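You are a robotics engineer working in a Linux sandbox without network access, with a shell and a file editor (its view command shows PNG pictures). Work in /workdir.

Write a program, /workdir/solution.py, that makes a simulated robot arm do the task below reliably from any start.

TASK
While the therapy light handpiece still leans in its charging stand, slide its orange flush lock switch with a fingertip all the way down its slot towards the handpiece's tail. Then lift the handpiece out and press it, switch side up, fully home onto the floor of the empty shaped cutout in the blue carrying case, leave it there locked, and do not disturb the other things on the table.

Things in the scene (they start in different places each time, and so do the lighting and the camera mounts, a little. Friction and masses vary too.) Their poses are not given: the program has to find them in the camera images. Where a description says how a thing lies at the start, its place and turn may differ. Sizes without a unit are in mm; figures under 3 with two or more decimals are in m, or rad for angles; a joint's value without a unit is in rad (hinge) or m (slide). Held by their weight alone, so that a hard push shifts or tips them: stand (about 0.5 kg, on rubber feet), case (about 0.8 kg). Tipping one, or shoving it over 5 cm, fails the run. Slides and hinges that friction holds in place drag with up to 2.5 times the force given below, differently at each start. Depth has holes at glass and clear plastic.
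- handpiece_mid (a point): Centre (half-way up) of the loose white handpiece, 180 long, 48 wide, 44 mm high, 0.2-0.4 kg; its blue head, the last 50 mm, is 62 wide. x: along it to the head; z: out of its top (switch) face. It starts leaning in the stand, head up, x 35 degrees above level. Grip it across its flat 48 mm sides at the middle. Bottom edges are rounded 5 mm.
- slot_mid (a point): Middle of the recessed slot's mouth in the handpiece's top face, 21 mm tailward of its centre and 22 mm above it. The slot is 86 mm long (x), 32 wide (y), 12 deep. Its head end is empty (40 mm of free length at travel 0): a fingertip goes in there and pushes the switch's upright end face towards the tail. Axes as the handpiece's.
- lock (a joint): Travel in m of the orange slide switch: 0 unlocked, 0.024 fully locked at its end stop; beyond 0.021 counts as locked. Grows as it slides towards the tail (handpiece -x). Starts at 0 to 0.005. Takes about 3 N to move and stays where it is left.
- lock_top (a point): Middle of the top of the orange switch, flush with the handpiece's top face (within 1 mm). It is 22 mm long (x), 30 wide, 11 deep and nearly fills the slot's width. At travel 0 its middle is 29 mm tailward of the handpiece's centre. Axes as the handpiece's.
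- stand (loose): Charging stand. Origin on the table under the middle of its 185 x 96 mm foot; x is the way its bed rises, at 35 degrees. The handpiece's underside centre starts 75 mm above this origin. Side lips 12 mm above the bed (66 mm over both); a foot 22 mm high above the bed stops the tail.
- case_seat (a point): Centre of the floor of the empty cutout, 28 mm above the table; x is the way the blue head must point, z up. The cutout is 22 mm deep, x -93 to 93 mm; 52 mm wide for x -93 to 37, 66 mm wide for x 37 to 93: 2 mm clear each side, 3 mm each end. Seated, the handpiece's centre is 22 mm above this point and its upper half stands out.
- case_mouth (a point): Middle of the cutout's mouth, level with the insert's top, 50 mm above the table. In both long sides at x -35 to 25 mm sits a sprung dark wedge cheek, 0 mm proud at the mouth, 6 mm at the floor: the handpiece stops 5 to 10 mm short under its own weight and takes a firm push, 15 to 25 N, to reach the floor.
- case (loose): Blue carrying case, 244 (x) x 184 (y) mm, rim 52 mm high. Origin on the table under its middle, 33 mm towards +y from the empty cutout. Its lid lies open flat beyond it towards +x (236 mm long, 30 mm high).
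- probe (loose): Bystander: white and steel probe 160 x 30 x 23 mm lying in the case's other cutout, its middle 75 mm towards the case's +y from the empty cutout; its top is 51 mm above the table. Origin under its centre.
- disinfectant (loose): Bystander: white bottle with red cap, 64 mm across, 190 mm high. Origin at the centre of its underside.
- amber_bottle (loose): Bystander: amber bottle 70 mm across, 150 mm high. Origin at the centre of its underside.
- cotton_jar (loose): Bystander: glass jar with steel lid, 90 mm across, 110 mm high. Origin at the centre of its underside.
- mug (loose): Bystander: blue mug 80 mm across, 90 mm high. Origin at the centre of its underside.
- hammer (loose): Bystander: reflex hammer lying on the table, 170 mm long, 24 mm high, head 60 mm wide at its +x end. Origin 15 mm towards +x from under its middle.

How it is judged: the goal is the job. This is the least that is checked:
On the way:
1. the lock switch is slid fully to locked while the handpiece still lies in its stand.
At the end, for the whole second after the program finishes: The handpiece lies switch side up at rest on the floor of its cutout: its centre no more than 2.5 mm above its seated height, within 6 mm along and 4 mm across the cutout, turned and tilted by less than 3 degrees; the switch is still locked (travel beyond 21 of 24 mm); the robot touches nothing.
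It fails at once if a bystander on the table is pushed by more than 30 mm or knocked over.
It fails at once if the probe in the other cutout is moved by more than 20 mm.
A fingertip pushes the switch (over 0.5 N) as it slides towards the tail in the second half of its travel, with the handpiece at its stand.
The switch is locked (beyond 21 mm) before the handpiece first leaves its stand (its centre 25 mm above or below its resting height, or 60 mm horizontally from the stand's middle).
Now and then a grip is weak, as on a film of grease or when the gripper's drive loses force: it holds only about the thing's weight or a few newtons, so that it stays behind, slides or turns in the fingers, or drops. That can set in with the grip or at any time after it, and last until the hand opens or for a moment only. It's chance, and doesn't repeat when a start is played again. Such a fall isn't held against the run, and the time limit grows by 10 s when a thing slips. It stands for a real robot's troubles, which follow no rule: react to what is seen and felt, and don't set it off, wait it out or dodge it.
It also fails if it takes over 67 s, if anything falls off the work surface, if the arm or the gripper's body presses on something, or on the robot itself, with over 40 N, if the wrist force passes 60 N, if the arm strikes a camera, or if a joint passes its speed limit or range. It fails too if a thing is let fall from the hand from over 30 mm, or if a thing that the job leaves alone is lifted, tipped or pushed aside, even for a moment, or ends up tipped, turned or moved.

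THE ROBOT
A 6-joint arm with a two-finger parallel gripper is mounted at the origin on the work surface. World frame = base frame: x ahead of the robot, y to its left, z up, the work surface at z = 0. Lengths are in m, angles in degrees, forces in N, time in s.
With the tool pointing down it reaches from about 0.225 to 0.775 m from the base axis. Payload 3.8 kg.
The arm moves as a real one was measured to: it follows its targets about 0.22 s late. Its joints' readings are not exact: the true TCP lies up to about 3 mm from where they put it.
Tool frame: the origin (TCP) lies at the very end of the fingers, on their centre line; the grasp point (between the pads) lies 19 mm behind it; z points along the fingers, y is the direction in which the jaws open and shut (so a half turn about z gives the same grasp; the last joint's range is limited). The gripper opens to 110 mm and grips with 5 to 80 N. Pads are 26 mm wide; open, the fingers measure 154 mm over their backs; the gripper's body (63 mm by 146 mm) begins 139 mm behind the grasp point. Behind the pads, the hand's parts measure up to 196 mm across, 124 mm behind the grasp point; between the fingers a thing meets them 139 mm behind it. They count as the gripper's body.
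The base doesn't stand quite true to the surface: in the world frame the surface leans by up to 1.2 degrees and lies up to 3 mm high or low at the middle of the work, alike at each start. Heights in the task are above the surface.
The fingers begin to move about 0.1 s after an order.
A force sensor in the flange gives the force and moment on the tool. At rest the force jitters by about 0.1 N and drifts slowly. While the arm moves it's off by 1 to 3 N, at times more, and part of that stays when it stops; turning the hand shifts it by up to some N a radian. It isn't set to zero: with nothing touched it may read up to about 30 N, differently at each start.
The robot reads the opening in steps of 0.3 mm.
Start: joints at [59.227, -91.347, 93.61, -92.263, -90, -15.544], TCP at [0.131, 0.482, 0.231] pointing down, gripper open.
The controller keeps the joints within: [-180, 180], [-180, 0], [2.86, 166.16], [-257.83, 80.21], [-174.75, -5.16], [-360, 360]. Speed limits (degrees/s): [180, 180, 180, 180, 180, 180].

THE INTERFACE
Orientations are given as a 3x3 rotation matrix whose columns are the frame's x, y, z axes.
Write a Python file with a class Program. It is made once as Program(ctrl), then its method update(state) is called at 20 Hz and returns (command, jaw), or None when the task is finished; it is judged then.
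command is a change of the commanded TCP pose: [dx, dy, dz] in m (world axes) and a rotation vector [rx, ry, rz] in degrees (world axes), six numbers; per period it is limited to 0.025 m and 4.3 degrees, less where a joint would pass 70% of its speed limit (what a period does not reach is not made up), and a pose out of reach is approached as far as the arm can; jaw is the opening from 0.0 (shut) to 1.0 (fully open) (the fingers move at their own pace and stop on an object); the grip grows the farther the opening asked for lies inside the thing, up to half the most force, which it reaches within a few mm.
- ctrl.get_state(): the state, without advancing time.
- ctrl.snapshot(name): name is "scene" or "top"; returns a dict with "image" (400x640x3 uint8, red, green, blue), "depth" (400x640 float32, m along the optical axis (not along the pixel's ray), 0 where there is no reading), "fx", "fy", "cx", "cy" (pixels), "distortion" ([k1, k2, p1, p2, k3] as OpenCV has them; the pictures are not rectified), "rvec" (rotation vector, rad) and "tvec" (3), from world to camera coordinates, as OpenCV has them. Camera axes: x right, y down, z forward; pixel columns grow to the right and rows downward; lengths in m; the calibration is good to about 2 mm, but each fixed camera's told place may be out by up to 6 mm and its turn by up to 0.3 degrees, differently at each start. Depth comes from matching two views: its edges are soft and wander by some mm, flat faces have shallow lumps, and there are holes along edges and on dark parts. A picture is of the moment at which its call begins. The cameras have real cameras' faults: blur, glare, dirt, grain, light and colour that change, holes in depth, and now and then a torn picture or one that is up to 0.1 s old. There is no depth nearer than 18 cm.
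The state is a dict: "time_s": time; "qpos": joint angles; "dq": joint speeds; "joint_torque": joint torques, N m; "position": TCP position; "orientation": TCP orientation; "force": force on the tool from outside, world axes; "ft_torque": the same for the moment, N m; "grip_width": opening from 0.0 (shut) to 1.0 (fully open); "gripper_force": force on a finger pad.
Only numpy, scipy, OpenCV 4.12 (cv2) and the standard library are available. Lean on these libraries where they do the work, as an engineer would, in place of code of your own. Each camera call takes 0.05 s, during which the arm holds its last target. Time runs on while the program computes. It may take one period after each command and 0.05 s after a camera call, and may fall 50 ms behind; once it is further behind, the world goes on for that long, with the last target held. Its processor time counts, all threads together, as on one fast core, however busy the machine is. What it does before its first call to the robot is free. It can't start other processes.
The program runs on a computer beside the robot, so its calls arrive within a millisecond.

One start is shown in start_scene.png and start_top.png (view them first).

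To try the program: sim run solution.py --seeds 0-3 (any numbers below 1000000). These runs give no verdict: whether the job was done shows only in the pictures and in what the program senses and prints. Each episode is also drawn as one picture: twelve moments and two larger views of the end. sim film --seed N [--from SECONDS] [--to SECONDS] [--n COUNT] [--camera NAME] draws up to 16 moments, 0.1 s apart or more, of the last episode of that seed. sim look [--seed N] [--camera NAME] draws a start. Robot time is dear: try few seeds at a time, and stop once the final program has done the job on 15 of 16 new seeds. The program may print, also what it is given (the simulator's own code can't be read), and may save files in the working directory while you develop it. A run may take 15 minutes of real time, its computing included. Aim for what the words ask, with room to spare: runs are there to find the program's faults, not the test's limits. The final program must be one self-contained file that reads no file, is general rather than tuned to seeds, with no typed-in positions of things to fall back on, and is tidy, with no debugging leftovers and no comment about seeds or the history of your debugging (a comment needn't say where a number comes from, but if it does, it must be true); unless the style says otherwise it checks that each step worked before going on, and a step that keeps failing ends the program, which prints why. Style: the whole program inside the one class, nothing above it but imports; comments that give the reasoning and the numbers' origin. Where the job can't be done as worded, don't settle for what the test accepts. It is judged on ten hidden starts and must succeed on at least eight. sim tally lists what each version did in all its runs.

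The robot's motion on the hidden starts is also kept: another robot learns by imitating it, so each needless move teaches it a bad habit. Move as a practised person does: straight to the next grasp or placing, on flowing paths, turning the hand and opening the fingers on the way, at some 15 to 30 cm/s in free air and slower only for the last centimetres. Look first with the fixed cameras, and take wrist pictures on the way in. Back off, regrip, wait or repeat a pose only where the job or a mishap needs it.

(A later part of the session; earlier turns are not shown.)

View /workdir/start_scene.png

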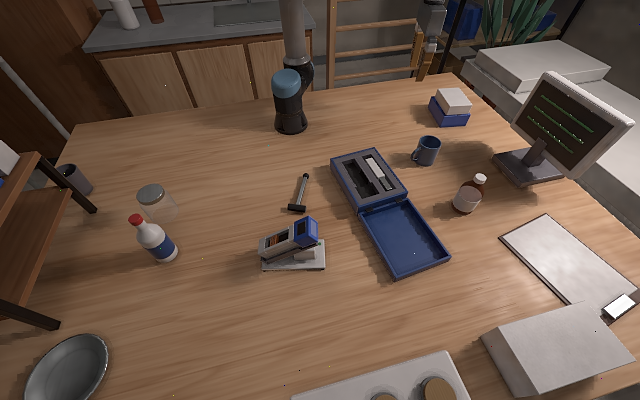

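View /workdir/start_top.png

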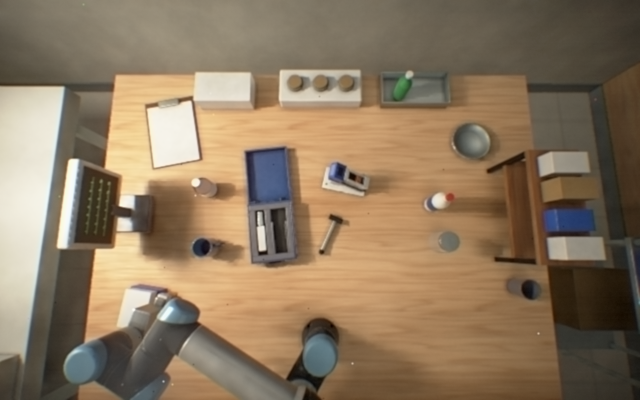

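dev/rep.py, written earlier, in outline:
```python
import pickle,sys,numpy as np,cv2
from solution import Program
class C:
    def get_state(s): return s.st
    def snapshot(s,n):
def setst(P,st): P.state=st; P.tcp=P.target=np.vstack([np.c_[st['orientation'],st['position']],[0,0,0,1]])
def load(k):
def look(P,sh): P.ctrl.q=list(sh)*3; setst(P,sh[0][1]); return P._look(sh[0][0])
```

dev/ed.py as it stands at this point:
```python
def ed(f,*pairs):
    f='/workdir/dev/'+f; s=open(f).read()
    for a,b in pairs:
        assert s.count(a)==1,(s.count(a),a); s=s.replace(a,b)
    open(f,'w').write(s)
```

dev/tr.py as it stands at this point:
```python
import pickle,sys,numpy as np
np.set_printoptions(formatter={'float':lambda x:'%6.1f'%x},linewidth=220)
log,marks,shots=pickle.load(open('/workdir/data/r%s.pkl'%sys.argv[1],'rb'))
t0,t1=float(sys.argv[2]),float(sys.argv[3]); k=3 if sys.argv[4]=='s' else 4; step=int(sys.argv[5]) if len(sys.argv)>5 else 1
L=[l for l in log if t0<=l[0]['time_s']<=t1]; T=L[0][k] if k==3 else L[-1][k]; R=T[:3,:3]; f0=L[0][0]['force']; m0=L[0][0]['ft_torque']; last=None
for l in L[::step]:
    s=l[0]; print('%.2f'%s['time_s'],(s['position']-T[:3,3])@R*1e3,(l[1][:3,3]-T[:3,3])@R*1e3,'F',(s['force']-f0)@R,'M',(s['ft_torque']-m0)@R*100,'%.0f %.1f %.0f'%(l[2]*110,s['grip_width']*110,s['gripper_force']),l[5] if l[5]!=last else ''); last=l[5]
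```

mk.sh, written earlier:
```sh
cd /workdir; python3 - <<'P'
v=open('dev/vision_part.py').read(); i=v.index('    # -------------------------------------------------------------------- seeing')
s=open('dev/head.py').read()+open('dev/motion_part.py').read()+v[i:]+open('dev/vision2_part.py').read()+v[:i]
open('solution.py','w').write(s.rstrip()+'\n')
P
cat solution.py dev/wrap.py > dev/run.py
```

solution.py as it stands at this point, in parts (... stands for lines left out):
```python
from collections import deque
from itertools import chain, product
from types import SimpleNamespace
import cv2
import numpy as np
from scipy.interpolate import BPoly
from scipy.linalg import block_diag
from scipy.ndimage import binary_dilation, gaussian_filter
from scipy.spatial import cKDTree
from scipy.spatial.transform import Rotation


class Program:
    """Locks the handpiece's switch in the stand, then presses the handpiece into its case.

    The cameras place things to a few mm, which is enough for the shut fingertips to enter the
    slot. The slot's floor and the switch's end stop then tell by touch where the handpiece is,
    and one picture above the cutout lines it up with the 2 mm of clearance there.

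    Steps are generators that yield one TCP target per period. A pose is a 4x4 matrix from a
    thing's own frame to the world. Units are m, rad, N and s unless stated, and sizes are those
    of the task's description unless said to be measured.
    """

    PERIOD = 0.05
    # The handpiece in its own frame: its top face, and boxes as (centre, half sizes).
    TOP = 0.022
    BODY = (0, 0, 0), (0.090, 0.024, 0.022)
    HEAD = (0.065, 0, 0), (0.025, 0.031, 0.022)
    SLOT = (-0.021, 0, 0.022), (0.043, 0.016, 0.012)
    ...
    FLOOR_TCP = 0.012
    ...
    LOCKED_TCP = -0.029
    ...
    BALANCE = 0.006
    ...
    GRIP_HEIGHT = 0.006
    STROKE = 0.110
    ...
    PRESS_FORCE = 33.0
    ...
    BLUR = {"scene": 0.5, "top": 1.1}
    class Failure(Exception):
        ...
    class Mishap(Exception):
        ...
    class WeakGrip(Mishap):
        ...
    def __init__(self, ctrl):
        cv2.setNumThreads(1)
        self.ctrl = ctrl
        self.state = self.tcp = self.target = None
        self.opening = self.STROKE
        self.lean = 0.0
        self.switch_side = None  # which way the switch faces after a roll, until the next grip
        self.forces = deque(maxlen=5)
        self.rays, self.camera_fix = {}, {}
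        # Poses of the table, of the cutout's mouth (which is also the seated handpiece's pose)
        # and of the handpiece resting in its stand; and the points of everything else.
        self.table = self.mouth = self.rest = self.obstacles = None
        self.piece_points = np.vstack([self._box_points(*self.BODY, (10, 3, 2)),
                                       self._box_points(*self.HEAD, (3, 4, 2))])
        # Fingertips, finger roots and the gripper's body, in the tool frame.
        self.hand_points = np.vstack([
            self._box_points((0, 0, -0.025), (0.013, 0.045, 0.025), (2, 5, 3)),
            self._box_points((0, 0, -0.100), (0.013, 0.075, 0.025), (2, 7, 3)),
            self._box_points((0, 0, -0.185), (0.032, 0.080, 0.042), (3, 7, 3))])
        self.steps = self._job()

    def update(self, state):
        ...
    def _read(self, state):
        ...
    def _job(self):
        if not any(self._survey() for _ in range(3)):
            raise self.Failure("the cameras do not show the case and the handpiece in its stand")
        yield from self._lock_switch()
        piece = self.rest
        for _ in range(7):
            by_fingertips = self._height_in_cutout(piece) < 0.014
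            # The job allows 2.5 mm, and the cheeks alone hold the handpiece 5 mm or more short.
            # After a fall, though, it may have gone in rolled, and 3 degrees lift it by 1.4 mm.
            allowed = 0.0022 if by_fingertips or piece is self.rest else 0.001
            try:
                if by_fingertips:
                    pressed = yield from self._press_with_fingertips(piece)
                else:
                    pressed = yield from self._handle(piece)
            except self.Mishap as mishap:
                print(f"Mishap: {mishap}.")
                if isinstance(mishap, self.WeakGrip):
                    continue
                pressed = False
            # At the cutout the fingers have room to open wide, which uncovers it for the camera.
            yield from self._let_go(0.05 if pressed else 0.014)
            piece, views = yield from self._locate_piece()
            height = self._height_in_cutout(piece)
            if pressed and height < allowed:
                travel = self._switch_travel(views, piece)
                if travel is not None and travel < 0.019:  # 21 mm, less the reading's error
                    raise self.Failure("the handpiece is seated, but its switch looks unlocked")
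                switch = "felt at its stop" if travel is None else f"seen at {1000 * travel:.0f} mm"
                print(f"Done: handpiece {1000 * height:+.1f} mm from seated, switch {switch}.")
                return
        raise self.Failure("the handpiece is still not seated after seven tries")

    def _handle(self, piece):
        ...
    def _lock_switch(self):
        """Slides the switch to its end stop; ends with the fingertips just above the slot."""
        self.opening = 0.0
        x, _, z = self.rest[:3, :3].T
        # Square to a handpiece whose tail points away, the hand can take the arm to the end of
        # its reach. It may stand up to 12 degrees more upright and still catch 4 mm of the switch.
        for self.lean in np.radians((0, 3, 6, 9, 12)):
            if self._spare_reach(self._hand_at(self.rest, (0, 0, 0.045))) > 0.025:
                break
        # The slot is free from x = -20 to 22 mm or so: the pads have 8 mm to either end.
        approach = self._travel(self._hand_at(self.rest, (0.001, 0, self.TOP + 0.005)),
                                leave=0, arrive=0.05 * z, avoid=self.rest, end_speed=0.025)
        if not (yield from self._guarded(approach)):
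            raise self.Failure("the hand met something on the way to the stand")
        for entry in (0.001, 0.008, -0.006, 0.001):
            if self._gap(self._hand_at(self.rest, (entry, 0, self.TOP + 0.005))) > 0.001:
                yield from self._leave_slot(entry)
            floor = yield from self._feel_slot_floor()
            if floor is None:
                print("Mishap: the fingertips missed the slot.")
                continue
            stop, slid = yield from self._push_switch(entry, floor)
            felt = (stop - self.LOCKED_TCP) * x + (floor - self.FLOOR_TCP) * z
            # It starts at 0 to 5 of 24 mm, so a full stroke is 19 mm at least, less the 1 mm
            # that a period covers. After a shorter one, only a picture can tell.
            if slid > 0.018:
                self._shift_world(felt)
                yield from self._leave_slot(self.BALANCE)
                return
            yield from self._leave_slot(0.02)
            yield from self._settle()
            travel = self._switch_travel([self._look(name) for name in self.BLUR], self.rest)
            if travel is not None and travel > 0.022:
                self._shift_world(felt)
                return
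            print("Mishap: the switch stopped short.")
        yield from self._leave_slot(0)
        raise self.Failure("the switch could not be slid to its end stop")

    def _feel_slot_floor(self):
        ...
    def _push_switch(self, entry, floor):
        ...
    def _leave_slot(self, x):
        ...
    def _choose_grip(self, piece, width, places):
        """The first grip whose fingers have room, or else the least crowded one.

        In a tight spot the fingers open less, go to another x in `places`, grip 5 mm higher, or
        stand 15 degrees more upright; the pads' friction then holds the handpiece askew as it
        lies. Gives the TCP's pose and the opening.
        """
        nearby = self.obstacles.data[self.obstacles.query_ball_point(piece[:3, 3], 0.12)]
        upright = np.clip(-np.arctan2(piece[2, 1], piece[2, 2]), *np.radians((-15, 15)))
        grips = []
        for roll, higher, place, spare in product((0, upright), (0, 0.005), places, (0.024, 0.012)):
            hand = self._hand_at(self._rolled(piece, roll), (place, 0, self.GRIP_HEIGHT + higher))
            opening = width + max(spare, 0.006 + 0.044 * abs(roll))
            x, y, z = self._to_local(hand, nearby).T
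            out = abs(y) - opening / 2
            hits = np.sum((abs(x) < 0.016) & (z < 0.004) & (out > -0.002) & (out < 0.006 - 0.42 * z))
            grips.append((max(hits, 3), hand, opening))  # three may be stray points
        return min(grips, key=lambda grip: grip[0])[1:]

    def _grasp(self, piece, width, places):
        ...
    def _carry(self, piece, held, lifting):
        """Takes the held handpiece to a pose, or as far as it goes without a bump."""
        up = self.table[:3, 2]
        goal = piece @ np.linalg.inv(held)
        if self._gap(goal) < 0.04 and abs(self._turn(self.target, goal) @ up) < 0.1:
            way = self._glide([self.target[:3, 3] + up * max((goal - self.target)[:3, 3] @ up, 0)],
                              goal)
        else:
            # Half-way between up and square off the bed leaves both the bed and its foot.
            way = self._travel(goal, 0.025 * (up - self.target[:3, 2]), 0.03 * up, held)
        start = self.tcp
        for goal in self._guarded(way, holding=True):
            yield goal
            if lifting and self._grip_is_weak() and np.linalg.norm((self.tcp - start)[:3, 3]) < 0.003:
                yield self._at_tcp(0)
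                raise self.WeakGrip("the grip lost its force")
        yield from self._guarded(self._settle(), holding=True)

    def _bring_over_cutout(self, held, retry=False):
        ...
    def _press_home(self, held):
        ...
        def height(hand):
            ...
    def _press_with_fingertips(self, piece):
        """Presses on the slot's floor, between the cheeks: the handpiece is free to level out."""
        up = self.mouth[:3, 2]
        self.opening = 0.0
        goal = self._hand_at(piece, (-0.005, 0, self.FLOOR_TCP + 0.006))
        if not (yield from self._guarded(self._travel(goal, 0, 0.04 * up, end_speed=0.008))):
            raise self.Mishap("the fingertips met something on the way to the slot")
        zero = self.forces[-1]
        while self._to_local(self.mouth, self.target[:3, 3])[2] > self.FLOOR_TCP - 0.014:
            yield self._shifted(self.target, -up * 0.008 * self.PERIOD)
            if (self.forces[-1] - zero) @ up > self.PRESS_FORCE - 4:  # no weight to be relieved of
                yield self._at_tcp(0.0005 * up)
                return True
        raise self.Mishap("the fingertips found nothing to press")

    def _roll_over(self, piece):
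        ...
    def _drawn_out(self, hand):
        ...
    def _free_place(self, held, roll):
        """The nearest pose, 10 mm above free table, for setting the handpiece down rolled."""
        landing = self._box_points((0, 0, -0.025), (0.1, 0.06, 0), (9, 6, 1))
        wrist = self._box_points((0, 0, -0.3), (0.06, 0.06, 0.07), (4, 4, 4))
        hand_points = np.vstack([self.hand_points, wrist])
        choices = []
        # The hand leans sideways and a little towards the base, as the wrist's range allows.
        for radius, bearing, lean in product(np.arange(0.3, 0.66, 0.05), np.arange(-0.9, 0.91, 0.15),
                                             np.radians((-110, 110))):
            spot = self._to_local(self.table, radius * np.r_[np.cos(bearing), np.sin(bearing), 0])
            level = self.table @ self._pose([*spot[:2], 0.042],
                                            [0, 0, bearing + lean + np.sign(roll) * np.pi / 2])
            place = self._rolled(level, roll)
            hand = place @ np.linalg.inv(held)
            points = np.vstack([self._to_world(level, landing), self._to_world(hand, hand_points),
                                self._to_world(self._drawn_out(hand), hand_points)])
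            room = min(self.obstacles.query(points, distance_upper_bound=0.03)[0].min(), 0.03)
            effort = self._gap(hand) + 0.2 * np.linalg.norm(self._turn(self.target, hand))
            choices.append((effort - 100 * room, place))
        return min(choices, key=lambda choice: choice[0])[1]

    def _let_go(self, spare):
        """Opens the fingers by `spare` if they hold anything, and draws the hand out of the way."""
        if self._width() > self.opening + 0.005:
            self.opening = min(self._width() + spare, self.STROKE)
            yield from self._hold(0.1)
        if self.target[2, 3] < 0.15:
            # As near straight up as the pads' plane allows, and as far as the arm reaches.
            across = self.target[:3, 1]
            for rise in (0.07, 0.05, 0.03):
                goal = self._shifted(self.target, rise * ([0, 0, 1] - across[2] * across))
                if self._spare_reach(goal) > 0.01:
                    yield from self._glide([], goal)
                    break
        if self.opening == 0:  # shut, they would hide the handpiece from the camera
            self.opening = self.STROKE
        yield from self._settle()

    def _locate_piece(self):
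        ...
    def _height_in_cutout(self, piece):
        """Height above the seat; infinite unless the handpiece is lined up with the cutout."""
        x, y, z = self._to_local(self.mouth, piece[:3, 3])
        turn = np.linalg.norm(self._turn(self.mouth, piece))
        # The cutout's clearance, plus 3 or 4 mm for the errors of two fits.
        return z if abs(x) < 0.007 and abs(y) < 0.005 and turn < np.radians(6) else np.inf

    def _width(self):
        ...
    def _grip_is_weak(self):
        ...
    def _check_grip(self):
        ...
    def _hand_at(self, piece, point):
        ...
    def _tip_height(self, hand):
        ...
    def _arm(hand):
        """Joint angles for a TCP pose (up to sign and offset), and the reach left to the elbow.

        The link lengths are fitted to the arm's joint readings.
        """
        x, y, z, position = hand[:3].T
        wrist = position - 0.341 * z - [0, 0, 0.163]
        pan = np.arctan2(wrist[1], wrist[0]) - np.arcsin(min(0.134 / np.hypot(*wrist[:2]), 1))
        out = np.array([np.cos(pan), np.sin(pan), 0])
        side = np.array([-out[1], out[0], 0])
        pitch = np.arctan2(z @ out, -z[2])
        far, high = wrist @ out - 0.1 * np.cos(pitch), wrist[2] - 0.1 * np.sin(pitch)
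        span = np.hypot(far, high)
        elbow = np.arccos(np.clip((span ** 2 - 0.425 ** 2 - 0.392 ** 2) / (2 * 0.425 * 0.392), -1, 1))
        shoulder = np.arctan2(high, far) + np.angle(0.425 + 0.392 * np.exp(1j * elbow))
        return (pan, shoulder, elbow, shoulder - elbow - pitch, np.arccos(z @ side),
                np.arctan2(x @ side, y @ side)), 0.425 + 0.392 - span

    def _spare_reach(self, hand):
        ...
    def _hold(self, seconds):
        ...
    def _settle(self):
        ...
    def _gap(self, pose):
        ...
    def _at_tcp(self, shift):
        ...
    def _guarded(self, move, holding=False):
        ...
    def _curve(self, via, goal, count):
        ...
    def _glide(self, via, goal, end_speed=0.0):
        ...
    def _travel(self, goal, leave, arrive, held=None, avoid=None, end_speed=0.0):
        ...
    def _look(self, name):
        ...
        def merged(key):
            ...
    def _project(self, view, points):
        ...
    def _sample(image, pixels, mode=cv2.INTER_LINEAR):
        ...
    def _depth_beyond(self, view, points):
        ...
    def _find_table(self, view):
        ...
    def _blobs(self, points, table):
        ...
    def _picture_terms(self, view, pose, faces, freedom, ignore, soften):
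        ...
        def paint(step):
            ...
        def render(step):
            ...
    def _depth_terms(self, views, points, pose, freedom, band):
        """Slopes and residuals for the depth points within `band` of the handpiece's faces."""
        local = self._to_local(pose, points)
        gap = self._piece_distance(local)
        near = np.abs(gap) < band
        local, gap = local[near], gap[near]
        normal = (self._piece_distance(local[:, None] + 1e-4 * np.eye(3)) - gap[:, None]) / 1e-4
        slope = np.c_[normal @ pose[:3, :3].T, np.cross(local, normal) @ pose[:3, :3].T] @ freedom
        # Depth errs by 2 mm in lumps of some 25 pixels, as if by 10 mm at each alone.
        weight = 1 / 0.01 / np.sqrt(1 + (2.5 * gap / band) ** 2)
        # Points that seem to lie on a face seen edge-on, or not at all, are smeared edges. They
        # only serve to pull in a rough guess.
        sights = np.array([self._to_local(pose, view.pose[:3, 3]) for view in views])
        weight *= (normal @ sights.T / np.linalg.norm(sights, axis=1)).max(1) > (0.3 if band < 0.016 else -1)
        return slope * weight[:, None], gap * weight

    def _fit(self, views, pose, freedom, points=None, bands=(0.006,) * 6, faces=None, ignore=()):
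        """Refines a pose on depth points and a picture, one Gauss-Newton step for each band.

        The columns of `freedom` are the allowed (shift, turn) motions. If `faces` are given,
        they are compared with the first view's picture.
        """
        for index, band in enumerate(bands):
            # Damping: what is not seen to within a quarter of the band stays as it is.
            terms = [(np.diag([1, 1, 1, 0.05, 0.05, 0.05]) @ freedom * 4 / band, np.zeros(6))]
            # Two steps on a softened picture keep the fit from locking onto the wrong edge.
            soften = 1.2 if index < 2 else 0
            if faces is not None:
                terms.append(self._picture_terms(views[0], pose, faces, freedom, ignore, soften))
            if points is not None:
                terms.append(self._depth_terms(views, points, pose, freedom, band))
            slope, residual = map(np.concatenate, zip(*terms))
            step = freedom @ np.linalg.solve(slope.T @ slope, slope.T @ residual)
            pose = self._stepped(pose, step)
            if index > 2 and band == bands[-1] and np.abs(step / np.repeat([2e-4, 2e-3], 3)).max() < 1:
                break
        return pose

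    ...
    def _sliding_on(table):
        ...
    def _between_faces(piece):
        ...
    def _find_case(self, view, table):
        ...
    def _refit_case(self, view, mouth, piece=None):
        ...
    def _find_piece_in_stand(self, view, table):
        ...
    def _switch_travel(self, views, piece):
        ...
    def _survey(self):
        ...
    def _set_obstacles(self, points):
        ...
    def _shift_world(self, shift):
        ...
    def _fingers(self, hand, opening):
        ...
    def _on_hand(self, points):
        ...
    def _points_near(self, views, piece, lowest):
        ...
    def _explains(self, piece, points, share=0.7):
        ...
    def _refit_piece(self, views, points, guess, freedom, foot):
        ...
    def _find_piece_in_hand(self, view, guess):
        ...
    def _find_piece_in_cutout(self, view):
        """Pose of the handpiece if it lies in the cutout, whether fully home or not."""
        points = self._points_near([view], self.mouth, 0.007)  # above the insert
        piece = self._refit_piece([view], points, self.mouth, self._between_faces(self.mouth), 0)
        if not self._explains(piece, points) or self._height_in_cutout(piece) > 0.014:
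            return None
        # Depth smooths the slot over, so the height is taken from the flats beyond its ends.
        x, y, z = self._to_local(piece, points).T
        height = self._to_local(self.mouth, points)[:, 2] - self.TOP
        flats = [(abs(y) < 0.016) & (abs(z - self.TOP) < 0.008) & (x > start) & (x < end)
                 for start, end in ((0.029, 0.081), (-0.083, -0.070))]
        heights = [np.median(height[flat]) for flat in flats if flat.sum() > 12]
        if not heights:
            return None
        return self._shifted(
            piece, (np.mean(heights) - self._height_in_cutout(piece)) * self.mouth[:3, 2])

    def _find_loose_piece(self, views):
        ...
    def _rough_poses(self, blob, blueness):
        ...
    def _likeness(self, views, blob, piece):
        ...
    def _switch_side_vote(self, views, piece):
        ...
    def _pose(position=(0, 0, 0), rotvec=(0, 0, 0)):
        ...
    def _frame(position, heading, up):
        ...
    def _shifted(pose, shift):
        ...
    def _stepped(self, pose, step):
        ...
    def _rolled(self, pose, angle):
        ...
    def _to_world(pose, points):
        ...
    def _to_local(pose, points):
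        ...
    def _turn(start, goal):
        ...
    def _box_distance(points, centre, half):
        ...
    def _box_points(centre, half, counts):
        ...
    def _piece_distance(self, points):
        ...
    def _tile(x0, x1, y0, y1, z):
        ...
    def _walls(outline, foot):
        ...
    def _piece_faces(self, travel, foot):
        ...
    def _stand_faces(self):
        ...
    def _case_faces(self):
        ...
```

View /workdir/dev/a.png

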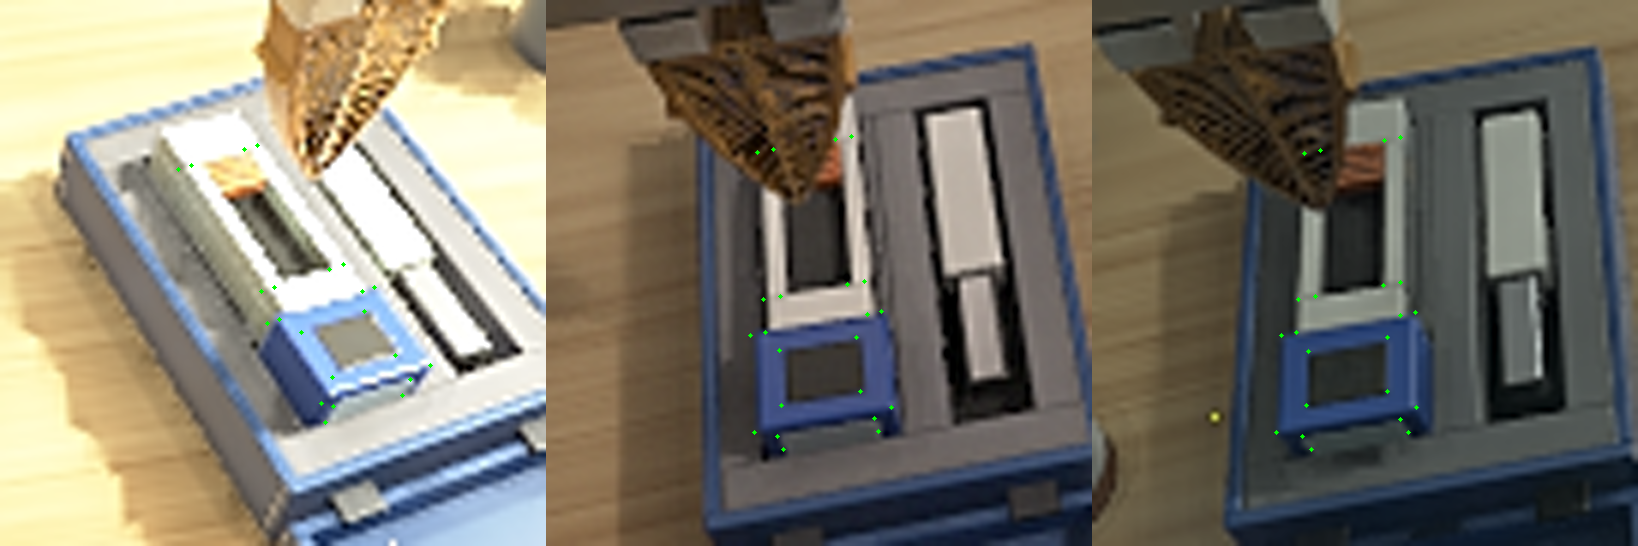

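```bash
cd /workdir/dev; cat > roll.py <<'E'
from rep import *
def roll(P,v,T):
    q=P._to_local(T,v.points[v.solid]); x,y,z=q.T; k=(abs(z-.022)<.007)&(((abs(y)<.024)&(x>.045)&(x<.082))|((abs(y)<.017)&(((x>.028)&(x<.045))|((x>-.083)&(x<-.047)))))
    c=np.linalg.lstsq(np.c_[q[k,:2],np.ones(k.sum())],z[k],rcond=None)[0]; return np.degrees(c[1])
o=[]
for k in sys.argv[1:]:
    P,log,sh=load(k); P.mouth=log[-1][4]; v=look(P,sh[-3:]); E=P._find_piece_in_cutout(v); r=roll(P,v,E)
    F=P._refit_piece([v],P._points_near([v],P.mouth,.007),E,np.eye(6),0); d=np.linalg.inv(P.mouth)@F
    l=[l for l in log if '_press' in l[5]][-1]; R=P.mouth[:3,:3].T@l[0]['orientation']
    print(k,'depth roll %.1f'%r,'fit',d[:3,3]*1e3,np.degrees(P._turn(np.eye(4),d)),'hand roll %.2f width %.1f'%(np.degrees(R[1,2]),l[0]['grip_width']*110))
E
python3 roll.py 89968 34820 53692; echo; python3 roll.py 66456 51369 52607 43572 24315 61342 61542 68263 85455 96648 92424 25573
```

```text
89968 depth roll -6.4 fit [0.08 0.07 1.43] [-7.3  -0.2   0.36] hand roll 0.09 width 0.3
34820 depth roll -1.0 fit [1.19 3.23 0.77] [-0.57 -0.53 -0.3 ] hand roll -0.12 width 0.3
53692 depth roll -0.9 fit [1.95 2.32 2.01] [ 0.84  0.32 -0.31] hand roll -0.13 width 0.3

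66456 depth roll -1.9 fit [ 0.95  1.89 -0.59] [ 0.57  0.16 -0.53] hand roll -0.21 width 45.5
51369 depth roll -1.0 fit [1.11 1.22 0.41] [-0.72  0.02 -0.14] hand roll -0.24 width 45.5
52607 depth roll 0.5 fit [0.77 0.4  0.6 ] [ 0.44  0.45 -0.01] hand roll -0.10 width 45.5
43572 depth roll 0.4 fit [ 1.02  1.95 -0.24] [-0.14  0.05 -0.09] hand roll -0.15 width 45.5
24315 depth roll -1.4 fit [ 1.26 -0.09  1.37] [-0.48  0.58 -0.23] hand roll -0.14 width 45.5
61342 depth roll 1.1 fit [ 1.74 -0.69  1.85] [-1.2   0.87  0.2 ] hand roll 0.01 width 45.5
61542 depth roll 2.0 fit [ 0.95 -0.24  1.16] [-0.08  0.99  0.11] hand roll -0.03 width 45.5
68263 depth roll -0.2 fit [ 2.27 -0.47 -0.91] [-1.71 -0.25 -0.38] hand roll 0.04 width 45.5
85455 depth roll -1.8 fit [0.67 2.19 0.11] [-1.61  0.21 -0.1 ] hand roll -0.08 width 45.5
96648 depth roll -0.3 fit [ 0.45  1.59 -0.04] [ 0.93  0.47 -0.36] hand roll -0.22 width 45.5
92424 depth roll 2.1 fit [ 1.39 -1.45  0.12] [-1.95 -0.42 -0.18] hand roll -0.01 width 43.7
25573 depth roll -1.9 fit [ 0.94 -0.83  1.38] [-1.67  0.48  0.36] hand roll 0.03 width 45.5
```

```bash
cd /workdir/dev; python3 - <<'E'
from ed import ed
ed('head.py',
('''            # The job allows 2.5 mm, and the cheeks alone hold the handpiece 5 mm or more short.
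            # After a fall, though, it may have gone in rolled, and 3 degrees lift it by 1.4 mm.
            allowed = 0.0022 if by_fingertips or piece is self.rest else 0.001
''','''            # The tilt as seen errs by up to 2 degrees. A square hand holds the handpiece level,
            # but a grip taken after a fall may be askew and gets no benefit of the doubt.
            tilt_allowed = np.radians(4.5 if by_fingertips or piece is self.rest else 2)
'''),
('''            # At the cutout the fingers have room to open wide, which uncovers it for the camera.
            yield from self._let_go(0.05 if pressed else 0.014)
''','''            yield from self._let_go(pressed)
'''),
('''            if pressed and height < allowed:
''','''            tilt = np.arccos(min(piece[:3, 2] @ self.mouth[:3, 2], 1))
            # The job allows 2.5 mm, and the cheeks alone hold the handpiece 5 mm or more short.
            if pressed and height < 0.0022 and tilt < tilt_allowed:
'''),
('''        """Presses on the slot's floor, between the cheeks: the handpiece is free to level out."""
''','''        """Presses home a handpiece that already lies in the cutout, without needing a grip.

        A fingertip bears on each 8 mm rail beside the slot, midway along the cheeks. Under a
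        single point the handpiece would roll on them.
        """
'''),
('''        self.opening = 0.0
        goal = self._hand_at(piece, (-0.005, 0, self.FLOOR_TCP + 0.006))
''','''        self.opening = 0.037
        top = self._frame(self._to_world(piece, (0, 0, self.TOP)), self.mouth[:3, 0], up)
        goal = self._hand_at(top, (-0.005, 0, 0.009))
'''),
("on the way to the slot\")","on the way to the cutout\")"),
("> self.FLOOR_TCP - 0.014:","> self.TOP - 0.012:"),
('''    def _let_go(self, spare):
        """Opens the fingers by `spare` if they hold anything, and draws the hand out of the way."""
        if self._width() > self.opening + 0.005:
            self.opening = min(self._width() + spare, self.STROKE)
''','''    def _let_go(self, in_cutout):
        """Opens the fingers if they hold anything, and draws the hand out of the way."""
        # At the cutout they have room to open wide, short of the probe, and so uncover it.
        wide = 0.096
        if self._width() > self.opening + 0.005:
            self.opening = wide if in_cutout else min(self._width() + 0.014, self.STROKE)
'''),
('''        if self.opening == 0:  # shut, they would hide the handpiece from the camera
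            self.opening = self.STROKE
''','''        if in_cutout:
            self.opening = wide
'''),
("turn < np.radians(6) else","turn < np.radians(10) else"),
('''            hits = np.sum((abs(x) < 0.016) & (z < 0.004) & (out > -0.002) & (out < 0.006 - 0.42 * z))
            grips.append((max(hits, 3),''','''            # Points within about 3 mm of a finger's wedge.
            hits = (abs(x) < 0.016) & (z < 0.004) & (out > -0.002) & (out < 0.006 - 0.42 * z)
            grips.append((max(hits.sum(), 3),'''),
('''        for goal in self._guarded(way, holding=True):
            yield goal
            if lifting and self._grip_is_weak() and np.linalg.norm((self.tcp - start)[:3, 3]) < 0.003:
''','''        for target in self._guarded(way, holding=True):
            yield target
            still_supported = lifting and np.linalg.norm((self.tcp - start)[:3, 3]) < 0.003
            if still_supported and self._grip_is_weak():
'''),
('''        for radius, bearing, lean in product(np.arange(0.3, 0.66, 0.05), np.arange(-0.9, 0.91, 0.15),
''','''        for radius, bearing, lean in product(np.linspace(0.3, 0.65, 8), np.linspace(-0.9, 0.9, 13),
'''),
("        self.lean = 0.0\n","        self.lean = 0.0  # how much more upright than square the hand is at the stand\n"),
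("one picture above the cutout","one look above the cutout"),
('''stated, and sizes are those
    of the task's description unless said to be measured.''','''stated. The sizes of things
    are those of the task's description unless a comment says otherwise.'''))
ed('motion_part.py',
('''        elbow = np.arccos(np.clip((span ** 2 - 0.425 ** 2 - 0.392 ** 2) / (2 * 0.425 * 0.392), -1, 1))
        shoulder = np.arctan2(high, far) + np.angle(0.425 + 0.392 * np.exp(1j * elbow))
''','''        upper, fore = 0.425, 0.392
        elbow = np.arccos(np.clip((span ** 2 - upper ** 2 - fore ** 2) / (2 * upper * fore), -1, 1))
        shoulder = np.arctan2(high, far) + np.angle(upper + fore * np.exp(1j * elbow))
'''),("0.425 + 0.392 - span","upper + fore - span"))
ed('vision_part.py',
('''        weight *= (normal @ sights.T / np.linalg.norm(sights, axis=1)).max(1) > (0.3 if band < 0.016 else -1)
''','''        if band < 0.02:
            weight *= (normal @ sights.T / np.linalg.norm(sights, axis=1)).max(1) > 0.3
'''),("Depth errs by 2 mm in lumps of some 25 pixels, as if by 10 mm at each alone.","Neighbouring depths err together in lumps, so each is trusted only to 10 mm."))
ed('vision2_part.py',
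('''        heights = [np.median(height[flat]) for flat in flats if flat.sum() > 12]
        if not heights:
            return None
        return self._shifted(
            piece, (np.mean(heights) - self._height_in_cutout(piece)) * self.mouth[:3, 2])
''','''        if flats[0].sum() < 40:
            return None
        rise = (np.mean([np.median(height[flat]) for flat in flats if flat.sum() > 12])
                - self._height_in_cutout(piece))
        # The roll is the slope across those flats and the whole width of the head.
        top = flats[0] | flats[1] | (on_top & (abs(y) < 0.024) & (x > 0.045) & (x < 0.081))
        roll = np.linalg.lstsq(np.c_[y, x, np.ones_like(x)][top], z[top], rcond=None)[0][0]
        return (self._shifted(piece, rise * self.mouth[:3, 2])
                @ self._pose([0, 0, self.TOP], [roll, 0, 0]) @ self._pose([0, 0, -self.TOP]))
'''),
("        flats = [(abs(y) < 0.016) & (abs(z - self.TOP) < 0.008) &","        on_top = abs(z - self.TOP) < 0.008\n        flats = [on_top & (abs(y) < 0.016) &"))
ed('head.py',('''                print(f"Done: handpiece {1000 * height:+.1f} mm from seated, switch {switch}.")''','''                print(f"Done: handpiece seen {1000 * height:+.1f} mm from seated and tilted "
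                      f"{np.degrees(tilt):.1f} degrees, switch {switch}.")'''))
E
sh mk.sh; cd /workdir; awk 'length>100{print FNR": "length}' solution.py; cat dev/run.py dev/inj_weak.py > dev/inj.py; sim run dev/inj.py --seeds 118,205; cd dev; python3 roll.py 89968 43572; cd ..; python3 dev/tr.py 89968 16.9 18.7 m 2
```

```text
817: 103
seed 118: ran (21.28 s, 0.28 s of it while the program computed)
  peaks (forces smoothed over 0.04 s; joint_speed as a share of its limit): {'wrist_N': 31.94, 'joint_speed': 0.44}
  printed:
    7.78 slid 19.5
    7.78 felt world [ 0.06  0.01 -4.61] local [-2.68  0.   -3.76] rest [ 0.52 -0.32] 51 case [0.56 0.22]
    13.13 inhand [-2.68  0.07 -0.51] [ 0. -0.  0.]
    Mishap: the grip is too weak to press the handpiece home.
    15.78 located [-0.16  0.17  6.21] [ 1.63  0.5  -0.01] up [0.01 0.03 1.  ] 0.023000000000000003
    19.88 located [ 1.97 -1.41 -1.09] [ 0.24 -0.19  0.  ] up [0.02 0.01 1.  ] 0.024000000000000004
    Done: handpiece seen -1.1 mm from seated and tilted 0.3 degrees, switch seen at 24 mm.
    key 89968 end 19.83
seed 205: ran (19.29 s, 0.19 s of it while the program computed)
  peaks (forces smoothed over 0.04 s; joint_speed as a share of its limit): {'wrist_N': 34.5, 'joint_speed': 0.4}
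  printed:
    6.69 slid 21.7
    6.69 felt world [-0.58 -2.17 -3.19] local [-3.69 -0.   -1.28] rest [0.57 0.04] 75 case [ 0.52 -0.29]
    11.24 inhand [ 0.49  0.24 -1.3 ] [ 0. -0.  0.]
    Mishap: the grip is too weak to press the handpiece home.
    13.84 located [0.68 1.85 5.79] [ 0.44 -0.16  0.  ] up [0.02 0.02 1.  ] None
    17.89 located [ 1.53  2.06 -0.75] [ 0.77  0.   -0.  ] up [0.02 0.03 1.  ] 0.024500000000000004
    Done: handpiece seen -0.7 mm from seated and tilted 0.8 degrees, switch seen at 25 mm.
    key 43572 end 17.84
seed 118 drawn, picture: /workdir/pics/film_52_118.png
seed 205 drawn, picture: /workdir/pics/film_52_205.png
2 run
89968 depth roll -0.1 fit [ 0.7  -1.66  0.17] [-2.12  0.42  0.4 ] hand roll -0.00 width 36.9
43572 depth roll -0.1 fit [ 1.47  1.37 -0.15] [-1.16 -0.12  0.21] hand roll -0.12 width 36.9
16.93 [  -5.0   -0.5   36.6] [  -5.0   -0.5   34.0] F [   0.0    0.0    0.0] M [   0.0    0.0    0.0] 37 36.9 0 _press_with_fingertips
17.03 [  -5.0   -0.5   35.5] [  -5.0   -0.5   33.2] F [   0.3   -0.2    0.2] M [  -0.1   -1.4   -1.0] 37 36.9 0 
17.13 [  -5.0   -0.5   34.6] [  -5.0   -0.5   32.4] F [   0.1   -0.3    0.2] M [   0.9   -2.0   -0.3] 37 36.9 0 
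17.23 [  -5.0   -0.5   33.7] [  -5.0   -0.5   31.6] F [   0.4   -0.4    0.1] M [   0.5   -0.6   -1.4] 37 36.9 0 
17.33 [  -5.0   -0.5   32.9] [  -5.0   -0.5   30.8] F [   0.2   -0.4    0.5] M [   2.0   -0.1   -1.6] 37 36.9 0 
17.43 [  -5.0   -0.5   32.1] [  -5.0   -0.5   30.0] F [  -0.2   -0.5    0.1] M [   1.0   -0.1   -0.5] 37 36.9 0 
17.53 [  -4.9   -0.4   31.4] [  -5.0   -0.5   29.2] F [  -1.1   -0.4    4.2] M [   5.1   35.4   -0.4] 37 36.9 2 
17.63 [  -4.7   -0.4   31.0] [  -5.0   -0.5   28.4] F [  -2.8   -0.2    9.9] M [   7.1   99.3   -0.3] 37 36.9 5 
17.73 [  -4.6   -0.4   30.6] [  -5.0   -0.5   27.6] F [  -3.3    0.4   13.8] M [  24.3  120.6   -2.2] 37 36.9 7 
17.83 [  -4.4   -0.4   30.0] [  -5.0   -0.5   26.8] F [  -3.0    0.2   14.9] M [  28.5  112.9   -3.8] 37 36.9 7 
17.93 [  -4.3   -0.4   29.3] [  -5.0   -0.5   26.0] F [  -2.3    0.5   15.4] M [  25.8   95.1   -4.8] 37 36.9 8 
18.03 [  -4.2   -0.4   28.7] [  -5.0   -0.5   25.2] F [  -2.6    0.1   17.2] M [  22.6   98.8   -4.5] 37 36.9 8 
18.13 [  -4.1   -0.4   28.0] [  -5.0   -0.5   24.4] F [  -2.8    0.5   18.6] M [  25.6  104.2   -4.5] 37 36.9 9 
18.23 [  -4.0   -0.4   27.3] [  -5.0   -0.5   23.6] F [  -2.7    0.6   20.4] M [  32.0  111.2   -3.7] 37 36.9 10 
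18.33 [  -3.9   -0.4   26.7] [  -5.0   -0.5   22.8] F [  -2.9    0.2   21.6] M [  26.2  114.7   -3.5] 37 36.9 10 
18.43 [  -3.8   -0.4   26.0] [  -5.0   -0.5   22.0] F [  -3.0    0.5   22.7] M [  21.7  118.4   -4.3] 37 36.9 11 
18.53 [  -3.8   -0.4   25.3] [  -5.0   -0.5   21.2] F [  -4.5    0.9   23.6] M [  31.9  155.5   -3.9] 37 36.9 12 
18.63 [  -3.8   -0.3   24.6] [  -5.0   -0.5   20.4] F [  -6.1    0.6   26.5] M [  33.4  204.4   -2.1] 37 36.9 13
```

```bash
cd /workdir/dev; python3 - <<'E'
from ed import ed
ed('vision_part.py',("            if index > 2 and band == bands[-1] and np.abs(step / np.repeat([2e-4, 2e-3], 3)).max() < 1:\n","            converged = np.all(np.abs(step) < np.repeat([2e-4, 2e-3], 3))\n            if converged and index > 2 and band == bands[-1]:\n"))
E
sh mk.sh; cd /workdir; sim run solution.py --seeds 5000-5007 | grep -v -e drawn -e printed:
```

```text
seed 5000: ran (16.93 s, 0.23 s of it while the program computed)
  peaks (forces smoothed over 0.04 s; joint_speed as a share of its limit): {'wrist_N': 32.92, 'joint_speed': 0.55}
    Done: handpiece seen -0.1 mm from seated and tilted 0.7 degrees, switch seen at 27 mm.
seed 5001: ran (16.9 s, 0.2 s of it while the program computed)
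  peaks (forces smoothed over 0.04 s; joint_speed as a share of its limit): {'wrist_N': 31.3, 'joint_speed': 0.55}
    Done: handpiece seen +1.1 mm from seated and tilted 1.5 degrees, switch seen at 24 mm.
seed 5002: ran (17.19 s, 0.19 s of it while the program computed)
  peaks (forces smoothed over 0.04 s; joint_speed as a share of its limit): {'wrist_N': 36.04, 'joint_speed': 0.36}
    Mishap: the grip lost its force.
    Done: handpiece seen +0.2 mm from seated and tilted 0.8 degrees, switch seen at 25 mm.
seed 5003: ran (15.94 s, 0.19 s of it while the program computed)
  peaks (forces smoothed over 0.04 s; joint_speed as a share of its limit): {'wrist_N': 36.28, 'joint_speed': 0.25}
    Done: handpiece seen +0.6 mm from seated and tilted 0.5 degrees, switch seen at 26 mm.
seed 5004: ran (17.08 s, 0.18 s of it while the program computed)
  peaks (forces smoothed over 0.04 s; joint_speed as a share of its limit): {'wrist_N': 31.8, 'joint_speed': 0.55}
    Done: handpiece seen -0.5 mm from seated and tilted 0.8 degrees, switch seen at 26 mm.
seed 5005: ran (16.75 s, 0.25 s of it while the program computed)
  peaks (forces smoothed over 0.04 s; joint_speed as a share of its limit): {'wrist_N': 30.98, 'joint_speed': 0.55}
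    Done: handpiece seen -0.1 mm from seated and tilted 1.6 degrees, switch seen at 26 mm.
seed 5006: ran (15.79 s, 0.19 s of it while the program computed)
  peaks (forces smoothed over 0.04 s; joint_speed as a share of its limit): {'wrist_N': 36.06, 'joint_speed': 0.32}
    Done: handpiece seen -0.0 mm from seated and tilted 0.2 degrees, switch seen at 24 mm.
seed 5007: ran (17.49 s, 0.29 s of it while the program computed)
  peaks (forces smoothed over 0.04 s; joint_speed as a share of its limit): {'wrist_N': 30.75, 'joint_speed': 0.55}
    Done: handpiece seen -0.5 mm from seated and tilted 0.6 degrees, switch felt at its stop.
8 run
```

```bash
cd /workdir; sim run solution.py --seeds 5008-5015 | grep -v -e drawn -e printed:; sim tally | cut -c1-330; python3 - <<'E'
import cv2,glob,numpy as np
ims=[cv2.imread(glob.glob(f'pics/film_*_{s}.png')[0])[790:1030,720:1100] for s in range(5000,5016)]
cv2.imwrite('dev/a.png',cv2.resize(np.vstack([np.hstack(ims[i:i+4]) for i in range(0,16,4)]),None,fx=1.25,fy=1.25))
E
```

View /workdir/dev/a.png

```text
seed 5008: ran (15.65 s, 0.2 s of it while the program computed)
  peaks (forces smoothed over 0.04 s; joint_speed as a share of its limit): {'wrist_N': 31.58, 'joint_speed': 0.41}
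    Done: handpiece seen +1.7 mm from seated and tilted 1.5 degrees, switch seen at 25 mm.
seed 5009: ran (17.35 s, 0.3 s of it while the program computed)
  peaks (forces smoothed over 0.04 s; joint_speed as a share of its limit): {'wrist_N': 35.99, 'joint_speed': 0.55}
    Done: handpiece seen -0.7 mm from seated and tilted 0.5 degrees, switch seen at 22 mm.
seed 5010: ran (16.53 s, 0.28 s of it while the program computed)
  peaks (forces smoothed over 0.04 s; joint_speed as a share of its limit): {'wrist_N': 35.52, 'joint_speed': 0.55}
    Done: handpiece seen -0.4 mm from seated and tilted 1.7 degrees, switch seen at 28 mm.
seed 5011: ran (17.92 s, 0.23 s of it while the program computed)
  peaks (forces smoothed over 0.04 s; joint_speed as a share of its limit): {'wrist_N': 32.77, 'joint_speed': 0.53}
    Done: handpiece seen +0.0 mm from seated and tilted 0.6 degrees, switch seen at 23 mm.
seed 5012: ran (15.83 s, 0.23 s of it while the program computed)
  peaks (forces smoothed over 0.04 s; joint_speed as a share of its limit): {'wrist_N': 33.17, 'joint_speed': 0.38}
    Done: handpiece seen +0.5 mm from seated and tilted 2.2 degrees, switch seen at 25 mm.
seed 5013: ran (15.07 s, 0.17 s of it while the program computed)
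  peaks (forces smoothed over 0.04 s; joint_speed as a share of its limit): {'wrist_N': 33.93, 'joint_speed': 0.41}
    Done: handpiece seen +1.9 mm from seated and tilted 2.4 degrees, switch seen at 26 mm.
seed 5014: ran (15.93 s, 0.18 s of it while the program computed)
  peaks (forces smoothed over 0.04 s; joint_speed as a share of its limit): {'wrist_N': 35.97, 'joint_speed': 0.39}
    Done: handpiece seen -0.1 mm from seated and tilted 1.8 degrees, switch seen at 26 mm.
seed 5015: ran (16.44 s, 0.24 s of it while the program computed)
  peaks (forces smoothed over 0.04 s; joint_speed as a share of its limit): {'wrist_N': 34.43, 'joint_speed': 0.55}
    Done: handpiece seen +0.0 mm from seated and tilted 1.1 degrees, switch seen at 26 mm.
8 run
versions 1-15: 32 runs
version 16, dev/inj.py: 1 runs, on seeds 109; peak wrist force 46 N, highest fall 81 mm, largest shift of a thing to be left alone 0 mm
version 17, dev/inj.py: 1 runs, on seeds 109; peak wrist force 27 N, highest fall 36 mm, largest shift of a thing to be left alone 5 mm
version 18, dev/run.py: 8 runs, on seeds 110,200-206; peak wrist force 34 N, highest fall 0 mm, largest shift of a thing to be left alone 2 mm
version 19, dev/inj.py: 1 runs, on seeds 109; peak wrist force 33 N, highest fall 83 mm, largest shift of a thing to be left alone 0 mm
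version 20, dev/inj.py: 1 runs, on seeds 110; peak wrist force 33 N, highest fall 96 mm, largest shift of a thing to be left alone 2 mm
version 21, dev/inj.py: 1 runs, on seeds 200; peak wrist force 61 N, highest fall 34 mm, largest shift of a thing to be left alone 3 mm
version 22, dev/inj.py: 1 runs, on seeds 200; peak wrist force 40 N, highest fall 34 mm, largest shift of a thing to be left alone 3 mm
version 23, dev/inj.py: 1 runs, on seeds 200; peak wrist force 33 N, highest fall 34 mm, largest shift of a thing to be left alone 2 mm
version 24, dev/inj.py: 1 runs, on seeds 118; peak wrist force 33 N, highest fall 0 mm, largest shift of a thing to be left alone 0 mm
version 25, dev/inj.py: 2 runs, on seeds 110,204; peak wrist force 34 N, highest fall 95 mm, largest shift of a thing to be left alone 4 mm
version 26, dev/inj.py: 2 runs, on seeds 118,205; peak wrist force 34 N, highest fall 0 mm, largest shift of a thing to be left alone 0 mm
version 27, solution.py as it stands: 16 runs, on seeds 5000-5015; peak wrist force 36 N, highest fall 0 mm, largest shift of a thing to be left alone 2 mm
```

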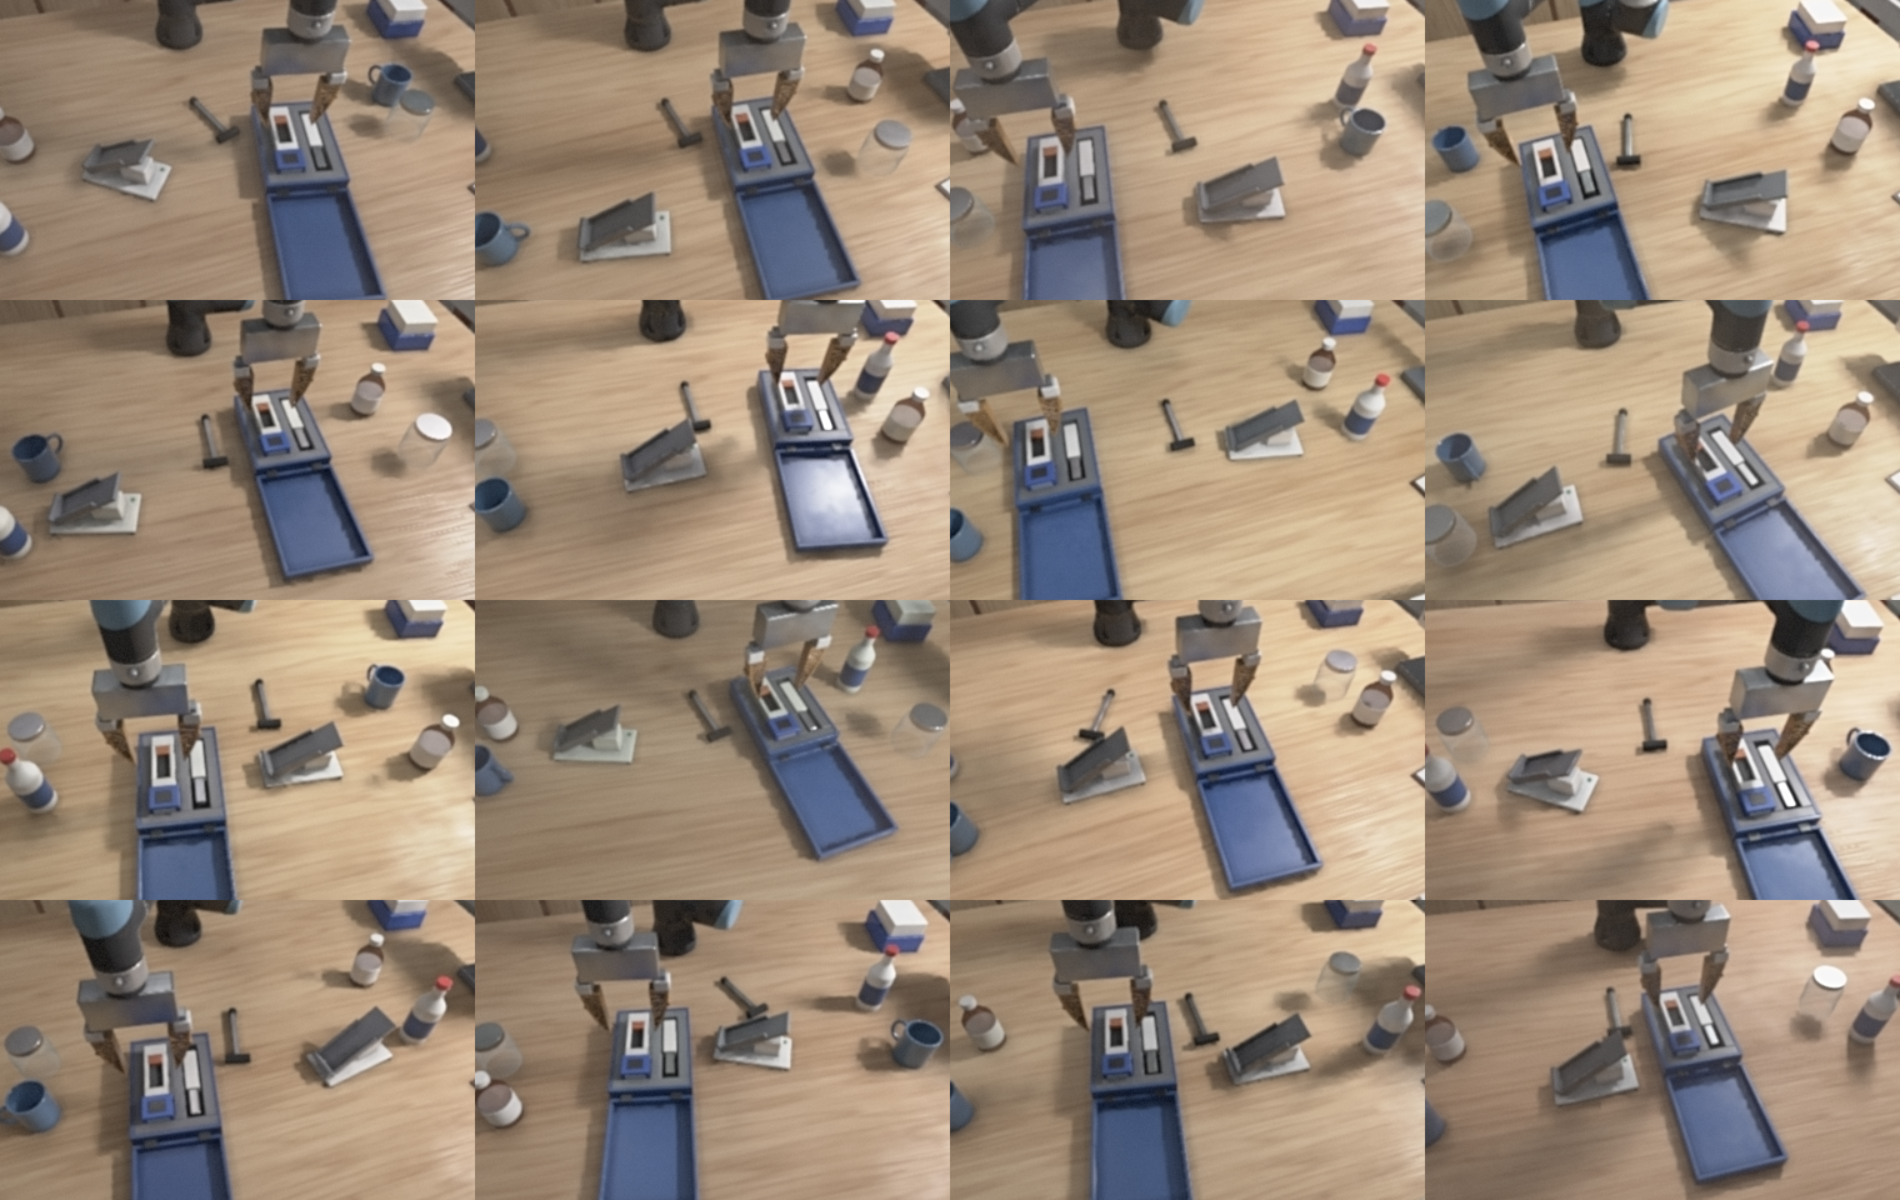

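```bash
cd /workdir/dev; python3 - <<'E'
from rep import *
for k in ('24315','52607','53591','61542','85455','51369'):
    P,log,sh=load(k); v=look(P,sh[-3:]); E=P._find_piece_in_cutout(v); L=[l for l in log if '_press_home' in l[5]]; up=P.mouth[:3,2]
    f=np.array([(l[0]['force']-L[0][0]['force'])@up for l in L]); z=np.array([l[0]['position']@up for l in L])*1e3
    sl=lambda m:-np.polyfit(z[m],f[m],1)[0]; c=P._to_local(P.mouth,P._refit_case(v,P.mouth,E)[:3,3])[:2]*1e3
    print(k,'seen %.1f'%(P._height_in_cutout(E)*1e3),'N/mm on cheeks %.1f at end %.1f'%(sl((z-z[-1]>2)&(z-z[-1]<5)),sl(z-z[-1]<1.2)),'stroke past 6N %.1f'%(z[np.argmax(f>6)]-z[-1]),'case shift',c)
E
cd ..; grep -nE 'seed|pickle|open\(|debug|TODO' solution.py; awk 'length>100' solution.py | wc -l; grep -nE '^[^ ]' solution.py
```

```text
24315 seen 1.1 N/mm on cheeks 1.6 at end 9.0 stroke past 6N 9.0 case shift [-1.24 -0.76]
52607 seen 0.8 N/mm on cheeks 1.3 at end 5.3 stroke past 6N 9.8 case shift [-0.18 -1.24]
53591 seen 0.9 N/mm on cheeks 1.7 at end 5.3 stroke past 6N 9.5 case shift [-0.63 -0.84]
61542 seen 1.4 N/mm on cheeks 1.7 at end 9.3 stroke past 6N 9.0 case shift [-0.74 -0.58]
85455 seen 1.0 N/mm on cheeks 1.2 at end 5.1 stroke past 6N 9.6 case shift [-1.18 -0.26]
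51369 seen -0.1 N/mm on cheeks 1.4 at end 8.4 stroke past 6N 10.4 case shift [-0.53 -0.42]
0
1:from collections import deque
2:from itertools import chain, product
3:from types import SimpleNamespace
5:import cv2
6:import numpy as np
7:from scipy.interpolate import BPoly
8:from scipy.linalg import block_diag
9:from scipy.ndimage import binary_dilation, gaussian_filter
10:from scipy.spatial import cKDTree
11:from scipy.spatial.transform import Rotation
14:class Program:
```

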